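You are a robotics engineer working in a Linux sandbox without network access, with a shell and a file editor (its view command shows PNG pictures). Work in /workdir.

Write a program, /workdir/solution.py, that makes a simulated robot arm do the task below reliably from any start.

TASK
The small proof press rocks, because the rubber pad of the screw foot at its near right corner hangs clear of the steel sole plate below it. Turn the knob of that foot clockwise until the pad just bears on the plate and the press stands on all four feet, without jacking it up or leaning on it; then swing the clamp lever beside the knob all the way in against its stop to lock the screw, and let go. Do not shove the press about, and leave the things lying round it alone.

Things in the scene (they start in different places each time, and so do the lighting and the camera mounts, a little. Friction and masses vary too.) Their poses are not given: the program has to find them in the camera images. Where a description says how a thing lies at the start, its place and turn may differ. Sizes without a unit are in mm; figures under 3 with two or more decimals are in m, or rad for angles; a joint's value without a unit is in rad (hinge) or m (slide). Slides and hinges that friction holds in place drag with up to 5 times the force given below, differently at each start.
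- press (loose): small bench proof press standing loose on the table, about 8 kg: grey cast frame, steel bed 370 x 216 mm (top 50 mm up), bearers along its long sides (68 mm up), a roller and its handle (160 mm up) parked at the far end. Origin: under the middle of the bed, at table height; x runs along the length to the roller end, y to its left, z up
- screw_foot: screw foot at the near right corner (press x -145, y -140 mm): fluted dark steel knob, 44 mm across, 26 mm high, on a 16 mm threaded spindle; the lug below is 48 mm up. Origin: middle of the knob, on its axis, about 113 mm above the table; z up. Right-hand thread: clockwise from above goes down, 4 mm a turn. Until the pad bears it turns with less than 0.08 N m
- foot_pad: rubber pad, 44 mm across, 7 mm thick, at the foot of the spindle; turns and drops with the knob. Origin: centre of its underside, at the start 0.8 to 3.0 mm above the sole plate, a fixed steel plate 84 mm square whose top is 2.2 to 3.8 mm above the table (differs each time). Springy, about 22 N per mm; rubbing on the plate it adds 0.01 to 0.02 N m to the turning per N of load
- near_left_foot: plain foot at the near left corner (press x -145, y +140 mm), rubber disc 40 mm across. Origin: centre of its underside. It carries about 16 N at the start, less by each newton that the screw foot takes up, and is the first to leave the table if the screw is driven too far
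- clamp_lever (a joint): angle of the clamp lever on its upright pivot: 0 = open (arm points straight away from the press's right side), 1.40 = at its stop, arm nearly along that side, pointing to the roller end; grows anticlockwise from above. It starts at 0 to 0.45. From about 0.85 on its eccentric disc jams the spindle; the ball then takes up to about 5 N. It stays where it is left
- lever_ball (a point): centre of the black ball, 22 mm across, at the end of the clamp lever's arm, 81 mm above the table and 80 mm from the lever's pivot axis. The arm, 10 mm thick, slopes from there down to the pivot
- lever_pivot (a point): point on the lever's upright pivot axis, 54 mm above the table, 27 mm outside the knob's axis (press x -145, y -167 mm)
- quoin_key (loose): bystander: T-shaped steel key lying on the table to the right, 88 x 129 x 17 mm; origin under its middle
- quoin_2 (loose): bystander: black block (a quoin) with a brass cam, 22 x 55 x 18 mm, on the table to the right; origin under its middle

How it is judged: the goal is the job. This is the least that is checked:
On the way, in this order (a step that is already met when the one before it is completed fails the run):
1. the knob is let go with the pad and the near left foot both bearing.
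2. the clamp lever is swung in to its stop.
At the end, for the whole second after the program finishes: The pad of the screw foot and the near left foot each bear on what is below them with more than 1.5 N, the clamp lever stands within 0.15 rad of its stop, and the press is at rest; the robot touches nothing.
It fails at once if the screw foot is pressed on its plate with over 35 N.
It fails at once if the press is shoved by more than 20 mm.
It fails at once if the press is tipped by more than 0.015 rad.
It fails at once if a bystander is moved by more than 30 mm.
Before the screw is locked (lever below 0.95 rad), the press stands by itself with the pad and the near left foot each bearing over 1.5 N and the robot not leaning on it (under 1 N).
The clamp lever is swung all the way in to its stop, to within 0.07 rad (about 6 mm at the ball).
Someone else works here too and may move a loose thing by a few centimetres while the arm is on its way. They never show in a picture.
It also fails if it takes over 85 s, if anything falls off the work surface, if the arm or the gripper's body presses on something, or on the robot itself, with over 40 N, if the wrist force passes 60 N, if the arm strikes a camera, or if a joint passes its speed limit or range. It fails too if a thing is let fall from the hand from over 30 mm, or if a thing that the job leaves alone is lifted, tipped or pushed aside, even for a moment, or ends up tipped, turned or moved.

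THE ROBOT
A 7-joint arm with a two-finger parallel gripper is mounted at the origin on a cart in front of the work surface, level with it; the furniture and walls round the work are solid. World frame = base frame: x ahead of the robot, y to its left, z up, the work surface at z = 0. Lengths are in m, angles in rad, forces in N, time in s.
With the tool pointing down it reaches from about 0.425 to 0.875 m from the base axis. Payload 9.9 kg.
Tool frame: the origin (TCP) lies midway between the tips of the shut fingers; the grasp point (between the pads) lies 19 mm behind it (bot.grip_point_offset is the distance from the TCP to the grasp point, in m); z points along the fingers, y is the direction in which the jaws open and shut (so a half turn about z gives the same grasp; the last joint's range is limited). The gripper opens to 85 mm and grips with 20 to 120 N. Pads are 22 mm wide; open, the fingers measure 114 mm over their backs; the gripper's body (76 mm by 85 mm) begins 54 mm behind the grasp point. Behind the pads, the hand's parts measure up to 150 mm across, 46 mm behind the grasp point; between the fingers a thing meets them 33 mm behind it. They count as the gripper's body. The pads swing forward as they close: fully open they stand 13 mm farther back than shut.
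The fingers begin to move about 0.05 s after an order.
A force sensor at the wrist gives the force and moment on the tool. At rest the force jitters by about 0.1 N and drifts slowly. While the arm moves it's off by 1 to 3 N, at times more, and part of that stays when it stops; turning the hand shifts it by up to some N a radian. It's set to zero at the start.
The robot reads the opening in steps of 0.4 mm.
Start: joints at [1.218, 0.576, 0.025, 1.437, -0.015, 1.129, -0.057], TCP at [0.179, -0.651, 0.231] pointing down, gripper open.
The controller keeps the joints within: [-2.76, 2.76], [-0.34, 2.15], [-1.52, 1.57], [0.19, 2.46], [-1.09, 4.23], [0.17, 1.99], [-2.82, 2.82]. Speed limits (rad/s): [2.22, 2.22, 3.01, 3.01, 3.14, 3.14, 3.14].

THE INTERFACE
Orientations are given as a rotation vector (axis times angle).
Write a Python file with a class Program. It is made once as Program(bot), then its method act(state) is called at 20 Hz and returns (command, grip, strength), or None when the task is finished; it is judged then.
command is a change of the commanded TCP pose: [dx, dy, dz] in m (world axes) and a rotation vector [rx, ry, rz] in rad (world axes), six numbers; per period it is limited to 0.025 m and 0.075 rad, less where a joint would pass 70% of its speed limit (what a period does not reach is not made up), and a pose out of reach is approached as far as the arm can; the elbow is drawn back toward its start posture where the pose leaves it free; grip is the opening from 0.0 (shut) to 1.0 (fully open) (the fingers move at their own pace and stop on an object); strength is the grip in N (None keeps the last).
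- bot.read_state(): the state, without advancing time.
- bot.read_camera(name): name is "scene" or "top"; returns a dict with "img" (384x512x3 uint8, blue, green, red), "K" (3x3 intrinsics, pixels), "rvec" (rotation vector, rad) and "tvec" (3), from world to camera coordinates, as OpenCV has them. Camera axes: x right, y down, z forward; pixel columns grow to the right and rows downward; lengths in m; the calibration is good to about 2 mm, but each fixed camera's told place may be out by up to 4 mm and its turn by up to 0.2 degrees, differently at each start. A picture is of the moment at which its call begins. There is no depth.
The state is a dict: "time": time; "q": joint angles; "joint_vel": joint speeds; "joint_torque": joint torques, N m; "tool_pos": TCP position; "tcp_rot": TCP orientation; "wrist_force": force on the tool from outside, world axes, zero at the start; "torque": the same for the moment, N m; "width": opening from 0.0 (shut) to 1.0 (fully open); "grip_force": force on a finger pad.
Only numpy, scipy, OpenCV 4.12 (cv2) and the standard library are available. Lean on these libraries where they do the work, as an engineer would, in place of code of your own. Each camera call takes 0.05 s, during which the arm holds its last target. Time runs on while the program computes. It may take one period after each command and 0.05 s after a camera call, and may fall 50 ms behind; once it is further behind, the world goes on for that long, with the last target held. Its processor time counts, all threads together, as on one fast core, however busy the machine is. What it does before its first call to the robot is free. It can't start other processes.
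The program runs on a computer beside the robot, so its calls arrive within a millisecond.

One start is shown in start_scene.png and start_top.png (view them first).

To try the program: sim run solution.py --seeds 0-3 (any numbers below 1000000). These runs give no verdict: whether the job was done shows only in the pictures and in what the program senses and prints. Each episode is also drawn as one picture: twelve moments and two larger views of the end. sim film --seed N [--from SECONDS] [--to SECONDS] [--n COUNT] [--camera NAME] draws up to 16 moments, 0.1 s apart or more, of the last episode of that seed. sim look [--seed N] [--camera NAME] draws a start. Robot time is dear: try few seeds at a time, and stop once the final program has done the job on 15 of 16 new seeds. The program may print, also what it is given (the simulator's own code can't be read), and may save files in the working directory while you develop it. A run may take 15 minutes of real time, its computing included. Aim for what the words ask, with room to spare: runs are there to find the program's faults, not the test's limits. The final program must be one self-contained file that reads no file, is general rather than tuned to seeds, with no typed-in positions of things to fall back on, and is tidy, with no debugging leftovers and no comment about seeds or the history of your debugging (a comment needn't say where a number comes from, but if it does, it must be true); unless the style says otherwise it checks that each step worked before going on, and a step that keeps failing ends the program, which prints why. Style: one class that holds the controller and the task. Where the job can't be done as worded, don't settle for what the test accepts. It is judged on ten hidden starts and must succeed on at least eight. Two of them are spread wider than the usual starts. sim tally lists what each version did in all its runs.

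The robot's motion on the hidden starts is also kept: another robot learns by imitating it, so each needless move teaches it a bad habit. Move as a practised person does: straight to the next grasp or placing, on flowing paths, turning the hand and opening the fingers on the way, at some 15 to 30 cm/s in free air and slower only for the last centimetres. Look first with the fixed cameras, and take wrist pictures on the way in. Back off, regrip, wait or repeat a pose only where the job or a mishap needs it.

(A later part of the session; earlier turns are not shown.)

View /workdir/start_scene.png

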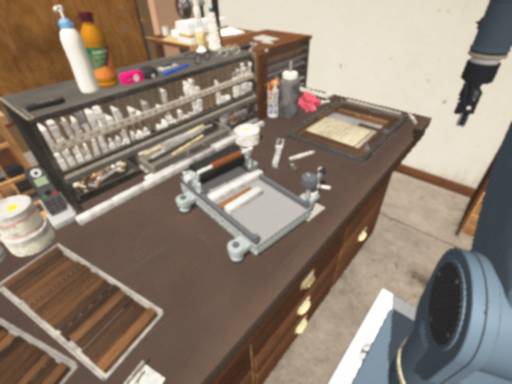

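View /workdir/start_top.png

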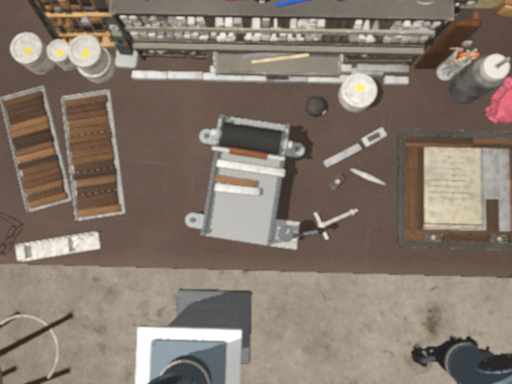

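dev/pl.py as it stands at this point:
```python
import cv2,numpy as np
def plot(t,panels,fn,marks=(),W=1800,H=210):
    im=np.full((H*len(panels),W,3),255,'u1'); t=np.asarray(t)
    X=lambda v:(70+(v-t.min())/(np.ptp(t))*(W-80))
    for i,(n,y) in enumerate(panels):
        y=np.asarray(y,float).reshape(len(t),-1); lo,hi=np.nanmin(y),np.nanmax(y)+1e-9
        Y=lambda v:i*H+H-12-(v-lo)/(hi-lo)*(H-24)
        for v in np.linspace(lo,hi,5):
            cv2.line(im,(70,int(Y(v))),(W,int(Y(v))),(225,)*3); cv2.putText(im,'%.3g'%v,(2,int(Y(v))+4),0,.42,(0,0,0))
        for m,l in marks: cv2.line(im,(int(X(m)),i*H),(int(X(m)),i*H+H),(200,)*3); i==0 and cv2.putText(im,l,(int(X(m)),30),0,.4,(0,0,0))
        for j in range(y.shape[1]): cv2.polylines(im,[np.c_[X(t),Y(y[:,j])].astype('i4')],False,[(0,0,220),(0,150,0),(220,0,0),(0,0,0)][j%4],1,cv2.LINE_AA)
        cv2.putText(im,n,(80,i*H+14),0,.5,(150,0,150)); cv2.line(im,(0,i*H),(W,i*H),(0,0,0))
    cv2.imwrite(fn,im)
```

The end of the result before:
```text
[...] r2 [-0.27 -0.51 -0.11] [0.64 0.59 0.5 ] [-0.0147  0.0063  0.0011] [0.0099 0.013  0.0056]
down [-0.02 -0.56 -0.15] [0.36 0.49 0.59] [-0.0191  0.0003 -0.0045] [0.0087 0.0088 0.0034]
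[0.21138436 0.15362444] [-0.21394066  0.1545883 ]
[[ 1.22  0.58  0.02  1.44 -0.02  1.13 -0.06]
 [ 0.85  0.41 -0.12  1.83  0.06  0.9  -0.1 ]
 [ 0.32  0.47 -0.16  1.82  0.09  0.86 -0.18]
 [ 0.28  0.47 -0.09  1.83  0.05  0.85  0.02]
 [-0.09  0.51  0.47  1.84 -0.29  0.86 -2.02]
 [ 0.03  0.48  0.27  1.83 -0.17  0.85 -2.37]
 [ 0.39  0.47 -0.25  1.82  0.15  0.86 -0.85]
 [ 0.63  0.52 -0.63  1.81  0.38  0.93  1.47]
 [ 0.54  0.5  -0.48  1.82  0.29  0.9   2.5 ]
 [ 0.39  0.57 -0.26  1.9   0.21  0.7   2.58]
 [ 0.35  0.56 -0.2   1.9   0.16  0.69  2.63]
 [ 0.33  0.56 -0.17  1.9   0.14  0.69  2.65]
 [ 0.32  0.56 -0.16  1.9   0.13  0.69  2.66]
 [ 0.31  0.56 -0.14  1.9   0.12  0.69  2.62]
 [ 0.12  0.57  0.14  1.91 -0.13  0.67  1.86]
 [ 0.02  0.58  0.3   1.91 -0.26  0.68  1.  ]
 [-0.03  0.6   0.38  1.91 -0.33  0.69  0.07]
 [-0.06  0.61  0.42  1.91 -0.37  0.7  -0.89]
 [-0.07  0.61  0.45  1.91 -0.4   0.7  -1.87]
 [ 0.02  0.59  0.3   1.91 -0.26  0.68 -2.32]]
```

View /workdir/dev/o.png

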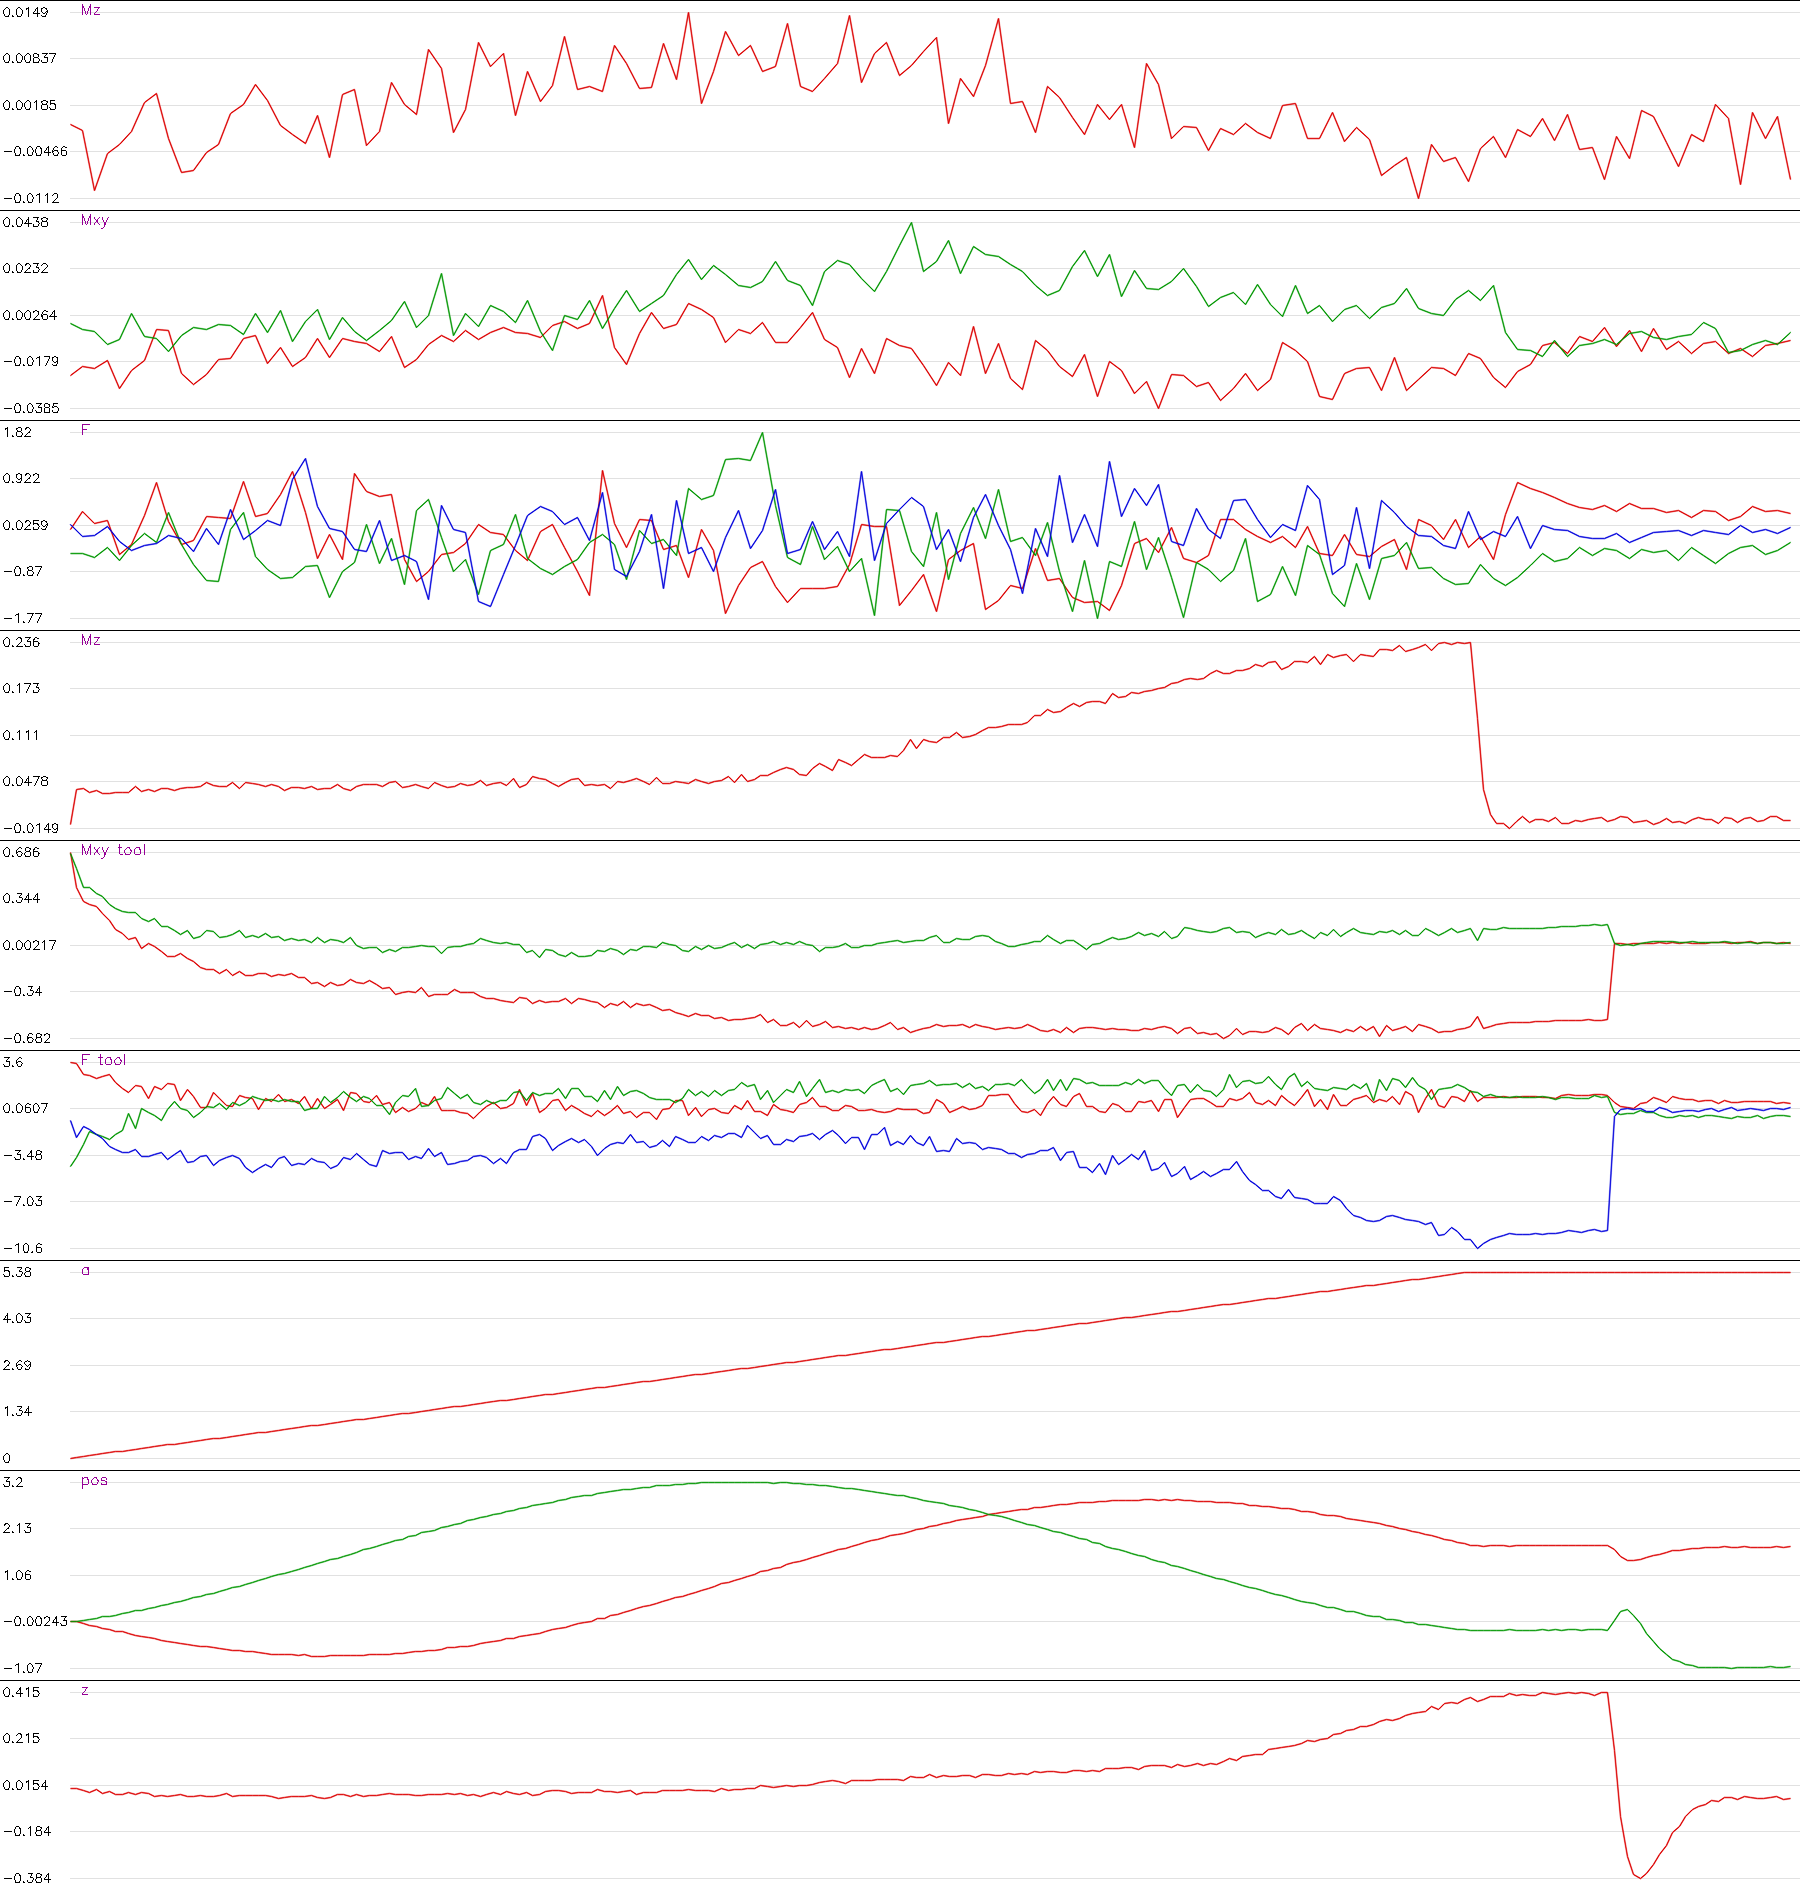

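```bash
cd /workdir; cat > solution.py <<'E'
"""Level a proof press with its screw foot, then lock the screw with the clamp lever.

The press is found by fitting an edge model to both fixed cameras. The hand
centres itself on the knob by touch and screws the foot down while watching the
turning torque: the knee in that torque marks the pad's first touch, and a set
turn beyond it shares the load between the two near feet. One finger pad then
pushes the lever's ball round until it stalls against the stop.

A hand pose is (x, y, z, yaw) with the tool pointing down; a press pose is (x, y, yaw).
"""
import cv2
import numpy as np
from scipy.ndimage import map_coordinates
from scipy.spatial.transform import Rotation

# Press geometry, in the press frame.
BED_X, BED_Y, BED_Z = 0.185, 0.108, 0.050
BEARER_Y, BEARER_Z = 0.092, 0.068
ROLLER_X = (0.080, 0.168)
LUGS = np.array([[-0.145, 0.140], [0.115, 0.140], [0.115, -0.140]])
LUG_R, LUG_Z, BOLT_R, BOLT_Z = 0.0235, 0.048, 0.0085, 0.051
KNOB = np.array([-0.145, -0.140, 0.113])
KNOB_R, KNOB_RIM_Z = 0.022, 0.124
PIVOT = np.array([-0.145, -0.167, 0.054])
LEVER_R, LEVER_STOP, BALL_R, BALL_Z = 0.080, 1.40, 0.011, 0.081
LEAD = 0.004 / (2 * np.pi)      # m of screw travel per rad

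# Robot.
DT = 0.05
MAX_OPENING = 0.085
WRIST_LIMIT = 2.72              # usable range of the last joint
INNER_REACH = 0.44
SENSOR_ARM = 0.21               # from the force sensor down to a held thing
SPEED, SPIN = 0.28, 1.40        # top speeds in free air, m/s and rad/s
RAMP = 0.25                     # share of a move spent speeding up, and slowing down

# Looking.
PLAN_CELL, TEMPLATE_HALF = 0.008, 28
MIN_MATCH, MIN_FIT, MIN_LEVER_CONTRAST = 0.5, 0.6, 35.0

# Turning the knob.
KNOB_TCP_Z, CLEAR_TCP_Z = 0.097, 0.150
KNOB_OPENING, CLOSE_SPEED, GRIP_FORCE = 0.068, 0.026, 30.0
YIELD = np.array([7e-5, 7e-5, 1.2e-5])  # m per period and N
TURN_SPEED = 0.8
PRELOAD_TURN = 0.62             # rad past first touch: about 8 N, half the near left foot's load
MAX_TURN = 7.0

# Swinging the lever.
BALL_TCP_Z, BALL_OPENING = 0.066, 0.044
SWING_SPEED, CREEP_SPEED = 1.4, 0.25    # rad/s of the lever
STOP_FORCE = 3.0                # N above the lever's drag

BUMP_FORCE, MAX_FORCE = 8.0, 30.0
TRIES = 3


class Failure(Exception):
    """A step that cannot be completed."""


def rot_z(angle):
    c, s = np.cos(angle), np.sin(angle)
    return np.array([[c, -s, 0.0], [s, c, 0.0], [0.0, 0.0, 1.0]])


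def wrap(angle, period=2 * np.pi):
    return (angle + period / 2) % period - period / 2


def ease(u):
    """Progress of a move at time fraction u: smooth start, even pace, smooth stop."""
    u = min(max(u, 0.0), 1.0)
    if u > 0.5:
        return 1.0 - ease(1.0 - u)
    if u > RAMP:
        return (u - RAMP / 2) / (1 - RAMP)
    return (u - RAMP / np.pi * np.sin(np.pi * u / RAMP)) / 2 / (1 - RAMP)


def duration(distance, top_speed, least):
    return max(abs(distance) / top_speed / (1 - RAMP), least)


def to_world(press, points):
    return points @ rot_z(press[2]).T + [press[0], press[1], 0.0]


def lever_point(angle, share=1.0):
    """Point on the lever's arm in the press frame; share 0 is the pivot, 1 the ball."""
    angle, share = np.broadcast_arrays(angle, share)
    arm = [LEVER_R * np.sin(angle), -LEVER_R * np.cos(angle), np.full(angle.shape, BALL_Z - PIVOT[2])]
    return PIVOT + share[..., None] * np.stack(arm, -1)


def eye_of(cam):
    return -cv2.Rodrigues(cam["rvec"])[0].T @ cam["tvec"]


def project(cam, points):
    p = (points @ cv2.Rodrigues(cam["rvec"])[0].T + cam["tvec"]) @ cam["K"].T
    return p[..., :2] / p[..., 2:]


def sample(image, uv):
    return map_coordinates(image, [uv[..., 1], uv[..., 0]], order=1, mode="nearest")


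def blue_of(cam, blur):
    """The blue channel, in which grey metal stands out best from the brown table."""
    return cv2.GaussianBlur(cam["img"][..., 0].astype(np.float32), (0, 0), blur)


def plan_templates():
    """Brightness sketches of the press from above, one for each trial yaw."""
    axis = np.arange(-TEMPLATE_HALF, TEMPLATE_HALF + 1) * PLAN_CELL
    grid = np.stack(np.meshgrid(axis, axis, indexing="ij"), -1)
    templates = []
    for yaw in np.arange(-1.2, 1.21, 0.06):
        x, y = np.moveaxis(grid @ rot_z(yaw)[:2, :2], -1, 0)
        sketch = 0.5 * ((abs(x) < BED_X) & (abs(y) < BED_Y))
        sketch[(abs(x) < BED_X) & (abs(y) < BEARER_Y)] = 1.0
        sketch[(x > ROLLER_X[0]) & (x < ROLLER_X[1]) & (abs(y) < BEARER_Y)] = -0.2
        for lug_x, lug_y in LUGS:
            sketch[np.hypot(x - lug_x, y - lug_y) < LUG_R] = 1.0
        sketch[np.maximum(abs(x - KNOB[0]), abs(y - KNOB[1])) < 0.035] = 0.8
        templates.append((yaw, cv2.GaussianBlur(sketch.astype(np.float32), (0, 0), 0.8)))
    return templates


def search_press(cam, templates):
    """Best (score, press pose) among the templates, over the whole work area."""
    xs, ys = np.arange(0.25, 1.05, PLAN_CELL), np.arange(-0.55, 0.45, PLAN_CELL)
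    x, y = np.meshgrid(xs, ys, indexing="ij")
    plan = sample(blue_of(cam, 1.2), project(cam, np.dstack([x, y, np.full_like(x, BED_Z)])))
    found = []
    for yaw, template in templates:
        _, score, _, (j, i) = cv2.minMaxLoc(cv2.matchTemplate(plan, template, cv2.TM_CCOEFF_NORMED))
        found.append((score, (xs[i + TEMPLATE_HALF], ys[j + TEMPLATE_HALF], yaw)))
    return max(found)


def visible_edges(cam, press):
    """Points and tangents of the edges a camera sees; the brighter side is on the left."""
    eye = (eye_of(cam) - [press[0], press[1], 0.0]) @ rot_z(press[2])
    points, tangents = [], []

    def line(start, end, z, count):
        along = np.subtract(end, start)
        points.append(np.linspace([*start, z], [*end, z], count))
        tangents.append(np.tile([*along / np.linalg.norm(along), 0.0], (count, 1)))

    def arc(centre, radius, z, start, end, count):
        a = np.linspace(start, end, count)
        points.append([*centre[:2], z] + radius * np.c_[np.cos(a), np.sin(a), 0 * a])
        tangents.append(np.sign(end - start) * np.c_[-np.sin(a), np.cos(a), 0 * a])

    overhead = eye[2] > 2 * np.hypot(*eye[:2])
    line((-BED_X, 0.07), (-BED_X, -0.08), BED_Z, 24)
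    line((-0.16, -BEARER_Y), (-0.01, -BEARER_Y), BED_Z if eye[1] > -BEARER_Y else BEARER_Z, 18)
    line((-0.07, BEARER_Y), (-0.155, BEARER_Y), BED_Z if eye[1] < BEARER_Y else BEARER_Z, 10)
    for lug in LUGS if overhead else LUGS[:2]:
        arc(lug, BOLT_R, BOLT_Z, 0.0, -1.8 * np.pi, 10)
    if overhead:
        line((BED_X, -0.07), (BED_X, 0.07), BED_Z, 10)
        for lug in LUGS:
            outward = np.sign(lug[1]) * np.pi / 2
            arc(lug, LUG_R, LUG_Z, outward - 1.5, outward + 1.5, 12)
    else:
        away = np.arctan2(KNOB[1] - eye[1], KNOB[0] - eye[0])
        arc(KNOB, KNOB_R, KNOB_RIM_Z, away - 1.5, away + 1.5, 12)
    return np.vstack(points), np.vstack(tangents)


def project_edges(cam, press, points, tangents):
    """Pixels of edge points, and their unit normals toward the brighter side."""
    uv = project(cam, to_world(press, points))
    t = project(cam, to_world(press, points + 1e-3 * tangents)) - uv
    return uv, np.c_[t[:, 1], -t[:, 0]] / np.linalg.norm(t, axis=1, keepdims=True)


def fit_press(cam, press):
    """Refine a press pose on one picture; returns it and the share of edge points that fit."""
    press = np.array(press, float)
    image = blue_of(cam, 0.7)
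    points, tangents = visible_edges(cam, press)
    for reach in (6.0, 4.0, 2.5, 2.0, 2.0):
        uv, normal = project_edges(cam, press, points, tangents)
        offsets = np.arange(-reach, reach + 0.01, 0.25)
        probes, across = uv[:, None] + offsets[:, None] * normal[:, None], 0.7 * normal[:, None]
        rise = sample(image, probes + across) - sample(image, probes - across)
        crest = np.maximum(rise - 0.7 * rise.max(1, keepdims=True), 1e-9)
        gap, seen = crest @ offsets / crest.sum(1), rise.max(1) > 6
        jacobian = np.stack([((project(cam, to_world(press + d, points)) - uv) * normal).sum(1) / 1e-4
                             for d in 1e-4 * np.eye(3)], 1)
        step = np.zeros(3)
        for scale in reach / np.array([1, 2, 4, 4]):
            weight = seen / np.hypot(1, (gap - jacobian @ step) / scale)
            step = np.linalg.lstsq(jacobian * weight[:, None], gap * weight, rcond=None)[0]
        press += step
    return press, np.mean(seen & (abs(gap - jacobian @ step) < 1.0))


def refind_press(cam, press):
    """Like fit_press, for a press that may have been moved by some centimetres."""
    image = blue_of(cam, 1.5)
    points, tangents = visible_edges(cam, press)
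    steps = np.arange(-0.064, 0.065, 0.008)
    shifts = np.stack(np.meshgrid(steps, steps, [0.0]), -1).reshape(-1, 3)
    found = []
    for turn in np.arange(-0.24, 0.25, 0.06):
        turned = press + [0.0, 0.0, turn]
        _, normal = project_edges(cam, turned, points, tangents)
        uv = project(cam, to_world(turned, points) + shifts[:, None])
        rise = sample(image, uv + 1.5 * normal) - sample(image, uv - 1.5 * normal)
        score = np.clip(rise, -25, 25).mean(1)
        found.append((score.max(), tuple(turned + shifts[score.argmax()])))
    return fit_press(cam, max(found)[1])


def lever_contrast(cam, press, angles):
    """How well a black ball on a grey arm explains the picture, for each lever angle."""
    image = cam["img"].astype(np.float32)
    red, greyness = image[..., 2], image[..., 0] - image[..., 2]
    balls = to_world(press, lever_point(angles))
    a = np.linspace(0, 2 * np.pi, 12, endpoint=False)
    ring = cam["K"][0, 0] * BALL_R / np.linalg.norm(balls[0] - eye_of(cam)) * np.c_[np.cos(a), np.sin(a)]
    uv = project(cam, balls)[:, None]
    ball = np.median(sample(red, uv + 1.5 * ring), 1) - sample(red, uv + 0.55 * ring).mean(1)
    arms = to_world(press, lever_point(angles[:, None], np.linspace(0.45, 0.8, 8)))
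    arm = sample(greyness, project(cam, arms)).mean(1)
    return np.minimum(ball, 50.0) + arm - np.median(arm)


def fit_axis(track):
    """Knob axis from the (x, y, yaw) the hand passed through while it held the knob."""
    track = np.array(track)
    place, heading = track[:, 0] + 1j * track[:, 1], np.exp(1j * track[:, 2])
    swing = heading - heading.mean()
    offset = np.vdot(swing, place - place.mean()) / (np.vdot(swing, swing).real + 0.01)
    axis = place[-1] - offset * heading[-1]
    return np.array([axis.real, axis.imag])


def fit_knee(trace):
    """Angle at which the torque began its steady rise, or None while it is still level."""
    angle, torque = np.array(trace).T
    recent = angle > angle[-1] - 1.8
    angle, torque = angle[recent], torque[recent]
    knees = np.arange(angle[0] + 0.2, angle[-1] - 0.15, 0.01)
    if not len(knees):
        return None
    past = np.maximum(angle - knees[:, None], 0.0)
    past -= past.mean(1, keepdims=True)
    slope = past @ torque / (past ** 2).sum(1)
    best = np.argmax(slope * abs(past @ torque))
    rising = slope[best] > 0.035 and slope[best] * (angle[-1] - knees[best]) > 0.022
    return knees[best] if rising else None


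class Program:
    """The task is a generator that yields one command for each control period."""

    def __init__(self, bot):
        self.bot = bot
        self.templates = plan_templates()
        self.state = None
        self.target = None          # commanded hand pose
        self.opening = MAX_OPENING
        self.zero = np.zeros(6)     # force and moment read with nothing touched
        self.press = None           # press pose in the world
        self.scene_press = None     # the same as the scene camera has it
        self.lever = None
        self.steps = self.task()

    def act(self, state):
        self.state = state
        try:
            return next(self.steps, None)
        except Failure as why:
            print(f"Stopped: {why}")
            return None

    def task(self):
        self.find_press()
        self.state = self.bot.read_state()
        self.target = np.array([*self.state["tool_pos"], self.hand_yaw()])
        yield from self.take_knob()
        yield from self.screw_down()
        yield from self.release_knob()
        yield from self.lock_lever()
        print("The press stands on four feet and the screw is locked.")

    # Sensing

    def hand_yaw(self):
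        x_axis = Rotation.from_rotvec(self.state["tcp_rot"]).apply([1.0, 0.0, 0.0])
        yaw = np.arctan2(x_axis[1], x_axis[0])
        return yaw if self.target is None else self.target[3] + wrap(yaw - self.target[3])

    def wrench(self):
        return np.r_[self.state["wrist_force"], self.state["torque"]] - self.zero

    def load(self):
        """Force at the fingers; sideways it is taken from the moments, which are steadier."""
        w = self.wrench()
        return np.array([-w[4] / SENSOR_ARM, w[3] / SENSOR_ARM, w[2]])

    def width(self):
        return self.state["width"] * MAX_OPENING

    def find_press(self):
        for _ in range(TRIES):
            top, scene = self.bot.read_camera("top"), self.bot.read_camera("scene")
            match, guess = search_press(top, self.templates)
            top_press, top_fit = fit_press(top, guess)
            self.scene_press, scene_fit = fit_press(scene, top_press)
            if scene_fit < MIN_FIT:
                self.scene_press, scene_fit = refind_press(scene, top_press)
            if match < MIN_MATCH or min(top_fit, scene_fit) < MIN_FIT:
                continue
            angles = np.arange(-0.15, 0.86, 0.01)
            contrast = lever_contrast(top, top_press, angles) + lever_contrast(scene, self.scene_press, angles)
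            if contrast.max() > MIN_LEVER_CONTRAST:
                self.lever, self.press = angles[contrast.argmax()], top_press
                self.place_knob((to_world(top_press, KNOB) + to_world(self.scene_press, KNOB)) / 2)
                return
        raise Failure("the press and its open lever were not found in the pictures")

    def place_knob(self, place):
        self.press[:2] += place[:2] - to_world(self.press, KNOB)[:2]

    def press_moved(self):
        """Look again from the side, and follow the press if it has been moved."""
        scene = self.bot.read_camera("scene")
        press, fit = fit_press(scene, self.scene_press)
        shift = to_world(press, KNOB) - to_world(self.scene_press, KNOB)
        if fit < MIN_FIT or np.linalg.norm(shift) > 0.004:
            press, fit = max((press, fit), refind_press(scene, self.scene_press), key=lambda f: f[1])
            shift = to_world(press, KNOB) - to_world(self.scene_press, KNOB)
        if fit < MIN_FIT or np.linalg.norm(shift) < 0.004:
            return False
        knob = to_world(self.press, KNOB) + shift
        self.press[2] += press[2] - self.scene_press[2]
        self.place_knob(knob)
        self.scene_press = press
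        return True

    # Moving

    def command(self, target):
        if np.linalg.norm(self.load()) > MAX_FORCE:
            raise Failure("the force on the hand is too high")
        step = np.clip(target - self.target, [-0.014] * 3 + [-0.074], [0.014] * 3 + [0.074])
        self.target = self.target + step
        return [*step[:3], 0.0, 0.0, step[3]], self.opening / MAX_OPENING, GRIP_FORCE

    def path(self, *parts):
        """Poses, period by period, of overlapping moves given as (change, start time, duration)."""
        origin = self.target.copy()
        end = max(start + length for _, start, length in parts)
        for t in np.arange(DT, end + DT, DT):
            yield t, origin + sum(np.multiply(change, ease((t - start) / length)) for change, start, length in parts)

    def rise(self):
        height = CLEAR_TCP_Z - self.target[2]
        for _, pose in self.path(([0, 0, height, 0], 0.0, duration(height, 0.16, 0.4))):
            yield self.command(pose)

    def bumped(self):
        return self.target[2] < CLEAR_TCP_Z - 0.01 and np.linalg.norm(self.load()) > BUMP_FORCE

    # The knob

    def take_knob(self):
        """Reach the knob with the wrist wound fully anticlockwise, and grip it."""
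        knob = to_world(self.press, KNOB)
        base_turn = np.arctan2(knob[1], knob[0]) - np.arctan2(self.target[1], self.target[0])
        yaw = self.target[3] + base_turn + WRIST_LIMIT - self.state["q"][6]
        for _ in range(TRIES + 1):
            if (yield from self.reach_knob(yaw)) and (yield from self.grip_knob()):
                return
            if self.target[2] < CLEAR_TCP_Z - 0.01:
                self.opening = MAX_OPENING
                yield from self.rise()
                self.press_moved()
        raise Failure("the knob could not be gripped")

    def reach_knob(self, yaw):
        """Travel and descend round the knob; False if it has moved or the hand meets something."""
        knob = to_world(self.press, KNOB)
        dx, dy, dz, turn = [knob[0], knob[1], KNOB_TCP_Z, yaw] - self.target
        nearest = min(INNER_REACH, np.hypot(*knob[:2]), np.hypot(*self.target[:2]))
        travel, spin = duration(np.hypot(dx, dy), SPEED, 0.5), duration(turn, SPIN, 0.3)
        travel = max(travel, spin - 0.6)
        descent = duration(dz, 0.10, 0.8)
        look = abs(dz) > 0.08
        for t, pose in self.path(([dx, dy, 0, 0], 0.0, travel), ([0, 0, 0, turn], 0.0, spin),
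                                 ([0, 0, dz, 0], travel + 0.75 - descent, descent)):
            if look and t > travel:
                look = False
                if self.press_moved():
                    return False
            if self.bumped():
                return False
            if t > travel - 0.3:
                self.opening = KNOB_OPENING
            pose[:2] *= max(1.0, nearest / np.hypot(*pose[:2]))
            yield self.command(pose)
        return True

    def grip_knob(self):
        """Close gently, shifting the hand toward the finger that has not touched yet."""
        centring, touched, held = np.zeros(3), False, 0
        for _ in range(70):
            load = self.load()
            if not touched and np.hypot(*load[:2]) > 0.7:
                touched = True
                jaw = rot_z(self.target[3])[:, 1]
                centring = jaw * np.sign(load @ jaw) * max(self.width() / 2 - KNOB_R, 0.0)
            touched = touched or self.state["grip_force"] > 2.0
            if not touched:
                self.zero[:3] += 0.3 * self.wrench()[:3]
            held += self.state["grip_force"] > 0.5 * GRIP_FORCE
            if held > 2 or self.width() < 2 * KNOB_R - 0.006:
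                return abs(self.width() - 2 * KNOB_R) < 0.004
            self.opening = 0.0 if held else max(self.opening - CLOSE_SPEED * DT, 0.0)
            shift = centring * min(1.0, 0.6 * CLOSE_SPEED * DT / (np.linalg.norm(centring) + 1e-9))
            centring = centring - shift
            give = YIELD * load if touched else np.zeros(3)
            yield self.command(self.target + [*(give + shift * (not held)), 0.0])
        return False

    def screw_down(self):
        """Turn the knob until the pad carries its share, taking a new grip if the wrist runs out."""
        trace, turned = [], 0.0
        for _ in range(TRIES):
            turned, done = yield from self.turn_knob(trace, turned)
            if done:
                return
            yield from self.release_knob()
            knob = to_world(self.press, KNOB)
            change = [*(knob[:2] - self.target[:2]), 0.0, np.pi]
            for _, pose in self.path((change, 0.0, duration(np.pi, SPIN, 0.0))):
                yield self.command(pose)
            if not (yield from self.grip_knob()):
                break
        raise Failure("the knob could not be turned far enough")

    def turn_knob(self, trace, turned):
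        """One stroke of the wrist; returns the total angle turned and whether the pad bears."""
        track, speed, start = [], 0.0, turned
        while True:
            track.append([*self.state["tool_pos"][:2], self.hand_yaw()])
            axis = fit_axis(track)
            offset = np.array([*(self.state["tool_pos"][:2] - axis), 0.0])
            if speed == TURN_SPEED and turned > start + 0.2:
                w = self.wrench()
                trace.append((turned, w[5] + np.cross(offset, w[:3])[2]))
            knee = fit_knee(trace) if trace else None
            to_go = np.inf if knee is None else knee + PRELOAD_TURN - turned
            room = self.state["q"][6] + WRIST_LIMIT
            if min(to_go, room) < 0.005:
                self.place_knob(axis)
                return turned, to_go < 0.15
            if turned > MAX_TURN:
                raise Failure("the pad was never felt to touch the plate")
            if abs(self.width() - 2 * KNOB_R) > 0.005:
                raise Failure("the knob slipped out of the fingers")
            speed = min(TURN_SPEED, speed + 0.2, 10 * min(to_go, room) + 0.1)
            step = speed * DT
            turned += step
            follow = rot_z(-step) @ offset - offset - [0.0, 0.0, LEAD * step]
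            yield self.command(self.target + [*(follow + YIELD * self.load()), -step])

    def release_knob(self):
        self.opening = KNOB_OPENING
        for _ in range(20):
            yield self.command(self.target)
            if self.width() > 2 * KNOB_R + 0.008 and self.state["grip_force"] < 1.0:
                return
        raise Failure("the fingers did not let go of the knob")

    # The lever

    def lever_pose(self, angle, lead, half_turns):
        """Hand pose astride the ball, `lead` metres ahead of it along its path."""
        heading = self.press[2] + angle
        place = to_world(self.press, lever_point(angle)) + lead * rot_z(heading)[:, 0]
        return np.array([place[0], place[1], BALL_TCP_Z, heading + np.pi / 2 + np.pi * half_turns])

    def lock_lever(self):
        for _ in range(TRIES):
            half_turns = self.choose_half_turns()
            locked = (yield from self.reach_ball(half_turns)) and (yield from self.swing_lever(half_turns))
            yield from self.leave_ball()
            if locked:
                return
            self.press_moved()
            angles = np.arange(-0.15, LEVER_STOP + 0.05, 0.01)
            contrast = lever_contrast(self.bot.read_camera("scene"), self.scene_press, angles)
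            if contrast.max() > MIN_LEVER_CONTRAST / 2:
                self.lever = angles[contrast.argmax()]
        raise Failure("the lever could not be swung to its stop")

    def choose_half_turns(self):
        """Of the equal hand turns astride the ball, the nearest that leaves the wrist room to swing."""
        options = np.arange(-4, 5)
        turns = self.lever_pose(self.lever, 0.0, 0)[3] + np.pi * options - self.target[3]
        wrist = self.state["q"][6] + turns
        fits = (wrist > 0.3 - WRIST_LIMIT) & (wrist + LEVER_STOP - self.lever < WRIST_LIMIT - 0.3)
        return options[np.argmin(abs(turns) + 100 * ~fits)]

    def reach_ball(self, half_turns):
        """Hop over the knob and come down astride the ball; False if the hand meets something."""
        dx, dy, _, turn = self.lever_pose(self.lever, 0.0, half_turns) - self.target
        up, down = CLEAR_TCP_Z - self.target[2], BALL_TCP_Z - CLEAR_TCP_Z
        spin = duration(turn, SPIN, 0.5)
        travel = max(0.75, spin - 0.6)
        for t, pose in self.path(([0, 0, up, 0], 0.0, 0.55), ([dx, dy, 0, 0], 0.3, travel),
                                 ([0, 0, 0, turn], 0.05, spin), ([0, 0, down, 0], travel - 0.05, 0.85)):
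            if t > 0.5:
                self.opening = BALL_OPENING
                if self.bumped():
                    return False
            yield self.command(pose)
        return True

    def swing_lever(self, half_turns):
        """Push the ball round with the trailing pad; True if it stalls where the stop should be."""
        start, angle, speed = self.lever, self.lever, 0.0
        lead = BALL_OPENING / 2 - BALL_R
        pushes, reached = [], []
        while angle < LEVER_STOP + 0.2:
            tangent = rot_z(self.press[2] + angle)[:, 0]
            pushes.append(-self.load() @ tangent)
            reached.append(angle + (self.state["tool_pos"] - self.target[:3]) @ tangent / LEVER_R)
            if angle > LEVER_STOP - 0.15 and len(pushes) > 10:
                stalled = reached[-1] - reached[-3] < 0.4 * 2 * CREEP_SPEED * DT
                if stalled and pushes[-1] > min(pushes[-10:]) + STOP_FORCE:
                    self.lever = reached[-1]
                    return abs(self.lever - LEVER_STOP) < 0.07
            if pushes[-1] > 0.7 * MAX_FORCE:
                break
            speed = min(SWING_SPEED, speed + 0.15, max(CREEP_SPEED, 4 * (LEVER_STOP - 0.03 - angle)))
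            angle += speed * DT
            yield self.command(self.lever_pose(angle, lead * ease((angle - start) / 0.5), half_turns))
        self.lever = min(reached[-1], LEVER_STOP)
        return False

    def leave_ball(self):
        """Ease the pad off the ball and lift the hand clear."""
        back = -0.008 * rot_z(self.press[2] + self.lever)[:, 0]
        height = CLEAR_TCP_Z - self.target[2]
        for _, pose in self.path(([*back, 0], 0.0, 0.35), ([0, 0, height, 0], 0.2, 0.7)):
            yield self.command(pose)
E
cat > dev/wrap.py <<'E'

import pickle as _pk
_P=Program
class Program(_P):
    def __init__(s,bot):
        super().__init__(bot); s.log=[]; s.notes=[]; s.pics=[]
    def act(s,st):
        r=_P.act(s,st)
        g=s.steps; names=[]
        while g is not None and getattr(g,'gi_code',None): names.append(g.gi_code.co_name); g=g.gi_yieldfrom
        s.log.append(dict(st,ph=names[-1],cmd=None if s.target is None else s.target.copy(),load=s.load(),op=s.opening,zero=s.zero.copy()))
        if r is None:
            sc=s.bot.read_camera('scene'); p,f=fit_press(sc,s.scene_press); A=np.arange(-.15,1.6,.005); c=lever_contrast(sc,p,A)
            print('end: shift',((to_world(p,KNOB)-to_world(s.scene_press,KNOB))*1e3).round(1),'fit %.2f lever seen %.3f (%.0f) felt %.3f'%(f,A[c.argmax()],c.max(),s.lever))
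            _pk.dump(dict(log=s.log,trace=s.trace,press=s.press,sc=sc,p=p,pics=s.pics),open('/workdir/dev/L_%s.pkl'%s.tag,'wb'))
        return r
    def find_press(s):
        _P.find_press(s); s.tag='%s_%d_%d'%(TAG,s.press[0]*1e3,s.press[2]*1e3); s.trace=[]; print(s.tag,s.press.round(3),'lever',round(s.lever,2))
    def press_moved(s):
        o=s.scene_press.copy(); r=_P.press_moved(s); print('moved' if r else 'still',(s.scene_press-o).round(3)); return r
    def place_knob(s,p):
        print('knob corr',((p[:2]-to_world(s.press,KNOB)[:2])*1e3).round(1)); _P.place_knob(s,p)
    def turn_knob(s,trace,turned):
        s.trace=trace; q=s.state['q'][6]
        r=yield from _P.turn_knob(s,trace,turned)
        print('turned %.2f'%r[0],r[1],'knee',fit_knee(trace),'q7 %.2f -> %.2f'%(q,s.state['q'][6]),'M %.3f -> %.3f'%(trace[5][1],trace[-1][1]))
        if OVER and r[1]:
            s.stop=len(s.log); yield from s.over()
        return r
    def over(s):
        axis=to_world(s.press,KNOB); n=int(min(1.5,s.state['q'][6]+2.8)/.04)
        for step in [.04]*n+[-.04]*n:
            o=np.array([*(s.state['tool_pos']-axis)[:2],0]); 
            yield s.command(s.target+[*(rot_z(-step)@o-o-[0,0,LEAD*step]+YIELD*s.load()),-step])
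E
cat > dev/mk.sh <<'E'
cd /workdir; (cat solution.py; echo "TAG='$1'; OVER=$2"; cat dev/wrap.py; echo "$3") > dev/w.py
E
cat > dev/p3.py <<'E'
import pickle,sys,glob;from pl import *
from scipy.spatial.transform import Rotation as Rot
ims=[]
for f in sorted(glob.glob('L_%s*.pkl'%sys.argv[1])):
    D=pickle.load(open(f,'rb'));L=D['log'][1:]; g=lambda k:np.array([l[k] for l in L])
    t=g('time');ph=g('ph');M=[(t[i],ph[i]) for i in range(len(t)) if i==0 or ph[i]!=ph[i-1]]
    c=g('cmd');P=g('tool_pos');m=np.isin(ph,['turn_knob','over']);c0=np.roll(c,1,0)
    z=(P[:,2]-c0[:,3]*.004/6.283)*1e3;z=np.where(m,z-z[m][5],0).clip(-.2,2)
    v=np.r_[0,np.linalg.norm(np.diff(P,axis=0),axis=1)/np.diff(t)]
    plot(t,[(f+' load',g('load')),('Mz',g('torque')[:,2]),('zres',z),('v, width',np.c_[v,g('width')*.085])],'a.png',M,W=1100,H=190);ims.append(cv2.imread('a.png'))
if len(ims)%2: ims.append(ims[0]*0)
cv2.imwrite('o.png',np.vstack([np.hstack(ims[i:i+2]) for i in range(0,len(ims),2)]))
E
sh dev/mk.sh a 1; sim run dev/w.py --seeds 1-4; cd dev; python3 p3.py a
```

View /workdir/dev/o.png

```text
seed 1: ran (17.5 s)
  peaks (forces smoothed over 0.04 s; joint_speed as a share of its limit): {'wrist_N': 13.34, 'joint_speed': 0.36}
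  printed:
    knob corr [ 1.5 -0.2]
    a_632_173 [ 0.632 -0.106  0.174] lever 0.02
    still [0. 0. 0.]
    knob corr [ 1.8 -4.9]
    turned 2.34 True knee 1.620000000000001 q7 2.44 -> 0.64 M 0.032 -> 0.073
    The press stands on four feet and the screw is locked.
    end: shift [-6.5  1.8  0. ] fit 0.40 lever seen 1.420 (47) felt 1.415
seed 2: ran (20.11 s, 0.16 s of it while the program computed)
  peaks (forces smoothed over 0.04 s; joint_speed as a share of its limit): {'wrist_N': 9.12, 'joint_speed': 0.38}
  printed:
    knob corr [-4.2  3.7]
    a_618_126 [ 0.618 -0.057  0.126] lever 0.3
    still [0. 0. 0.]
    knob corr [ 0. -2.]
    turned 4.48 True knee 3.859999999999981 q7 2.41 -> -1.28 M 0.044 -> 0.098
    The press stands on four feet and the screw is locked.
    end: shift [0.1 0.  0. ] fit 0.88 lever seen 1.435 (42) felt 1.409
seed 3: ran (19.03 s, 0.13 s of it while the program computed)
  peaks (forces smoothed over 0.04 s; joint_speed as a share of its limit): {'wrist_N': 10.59, 'joint_speed': 0.48}
  printed:
    knob corr [1.2 2.2]
    a_647_115 [ 0.648 -0.017  0.115] lever 0.05
    still [0. 0. 0.]
    knob corr [-0.7  2. ]
    turned 3.38 True knee 2.760000000000002 q7 2.41 -> -0.28 M 0.050 -> 0.099
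    The press stands on four feet and the screw is locked.
    end: shift [-0.3  0.5  0. ] fit 0.86 lever seen 1.365 (53) felt 1.412
seed 4: ran (17.32 s, 0.17 s of it while the program computed)
  peaks (forces smoothed over 0.04 s; joint_speed as a share of its limit): {'wrist_N': 11.3, 'joint_speed': 0.36}
  printed:
    knob corr [ 2.5 -0.8]
    a_667_-528 [ 0.668 -0.097 -0.528] lever 0.24
    still [0. 0. 0.]
    knob corr [2.9 0.3]
    turned 2.06 True knee 1.4100000000000008 q7 2.39 -> 0.87 M 0.042 -> 0.075
    The press stands on four feet and the screw is locked.
    end: shift [-0.2  0.3  0. ] fit 1.00 lever seen 1.380 (64) felt 1.418
seed 1 drawn, picture: /workdir/pics/film_17_1.png
seed 2 drawn, picture: /workdir/pics/film_17_2.png
seed 3 drawn, picture: /workdir/pics/film_17_3.png
seed 4 drawn, picture: /workdir/pics/film_17_4.png
4 run
```

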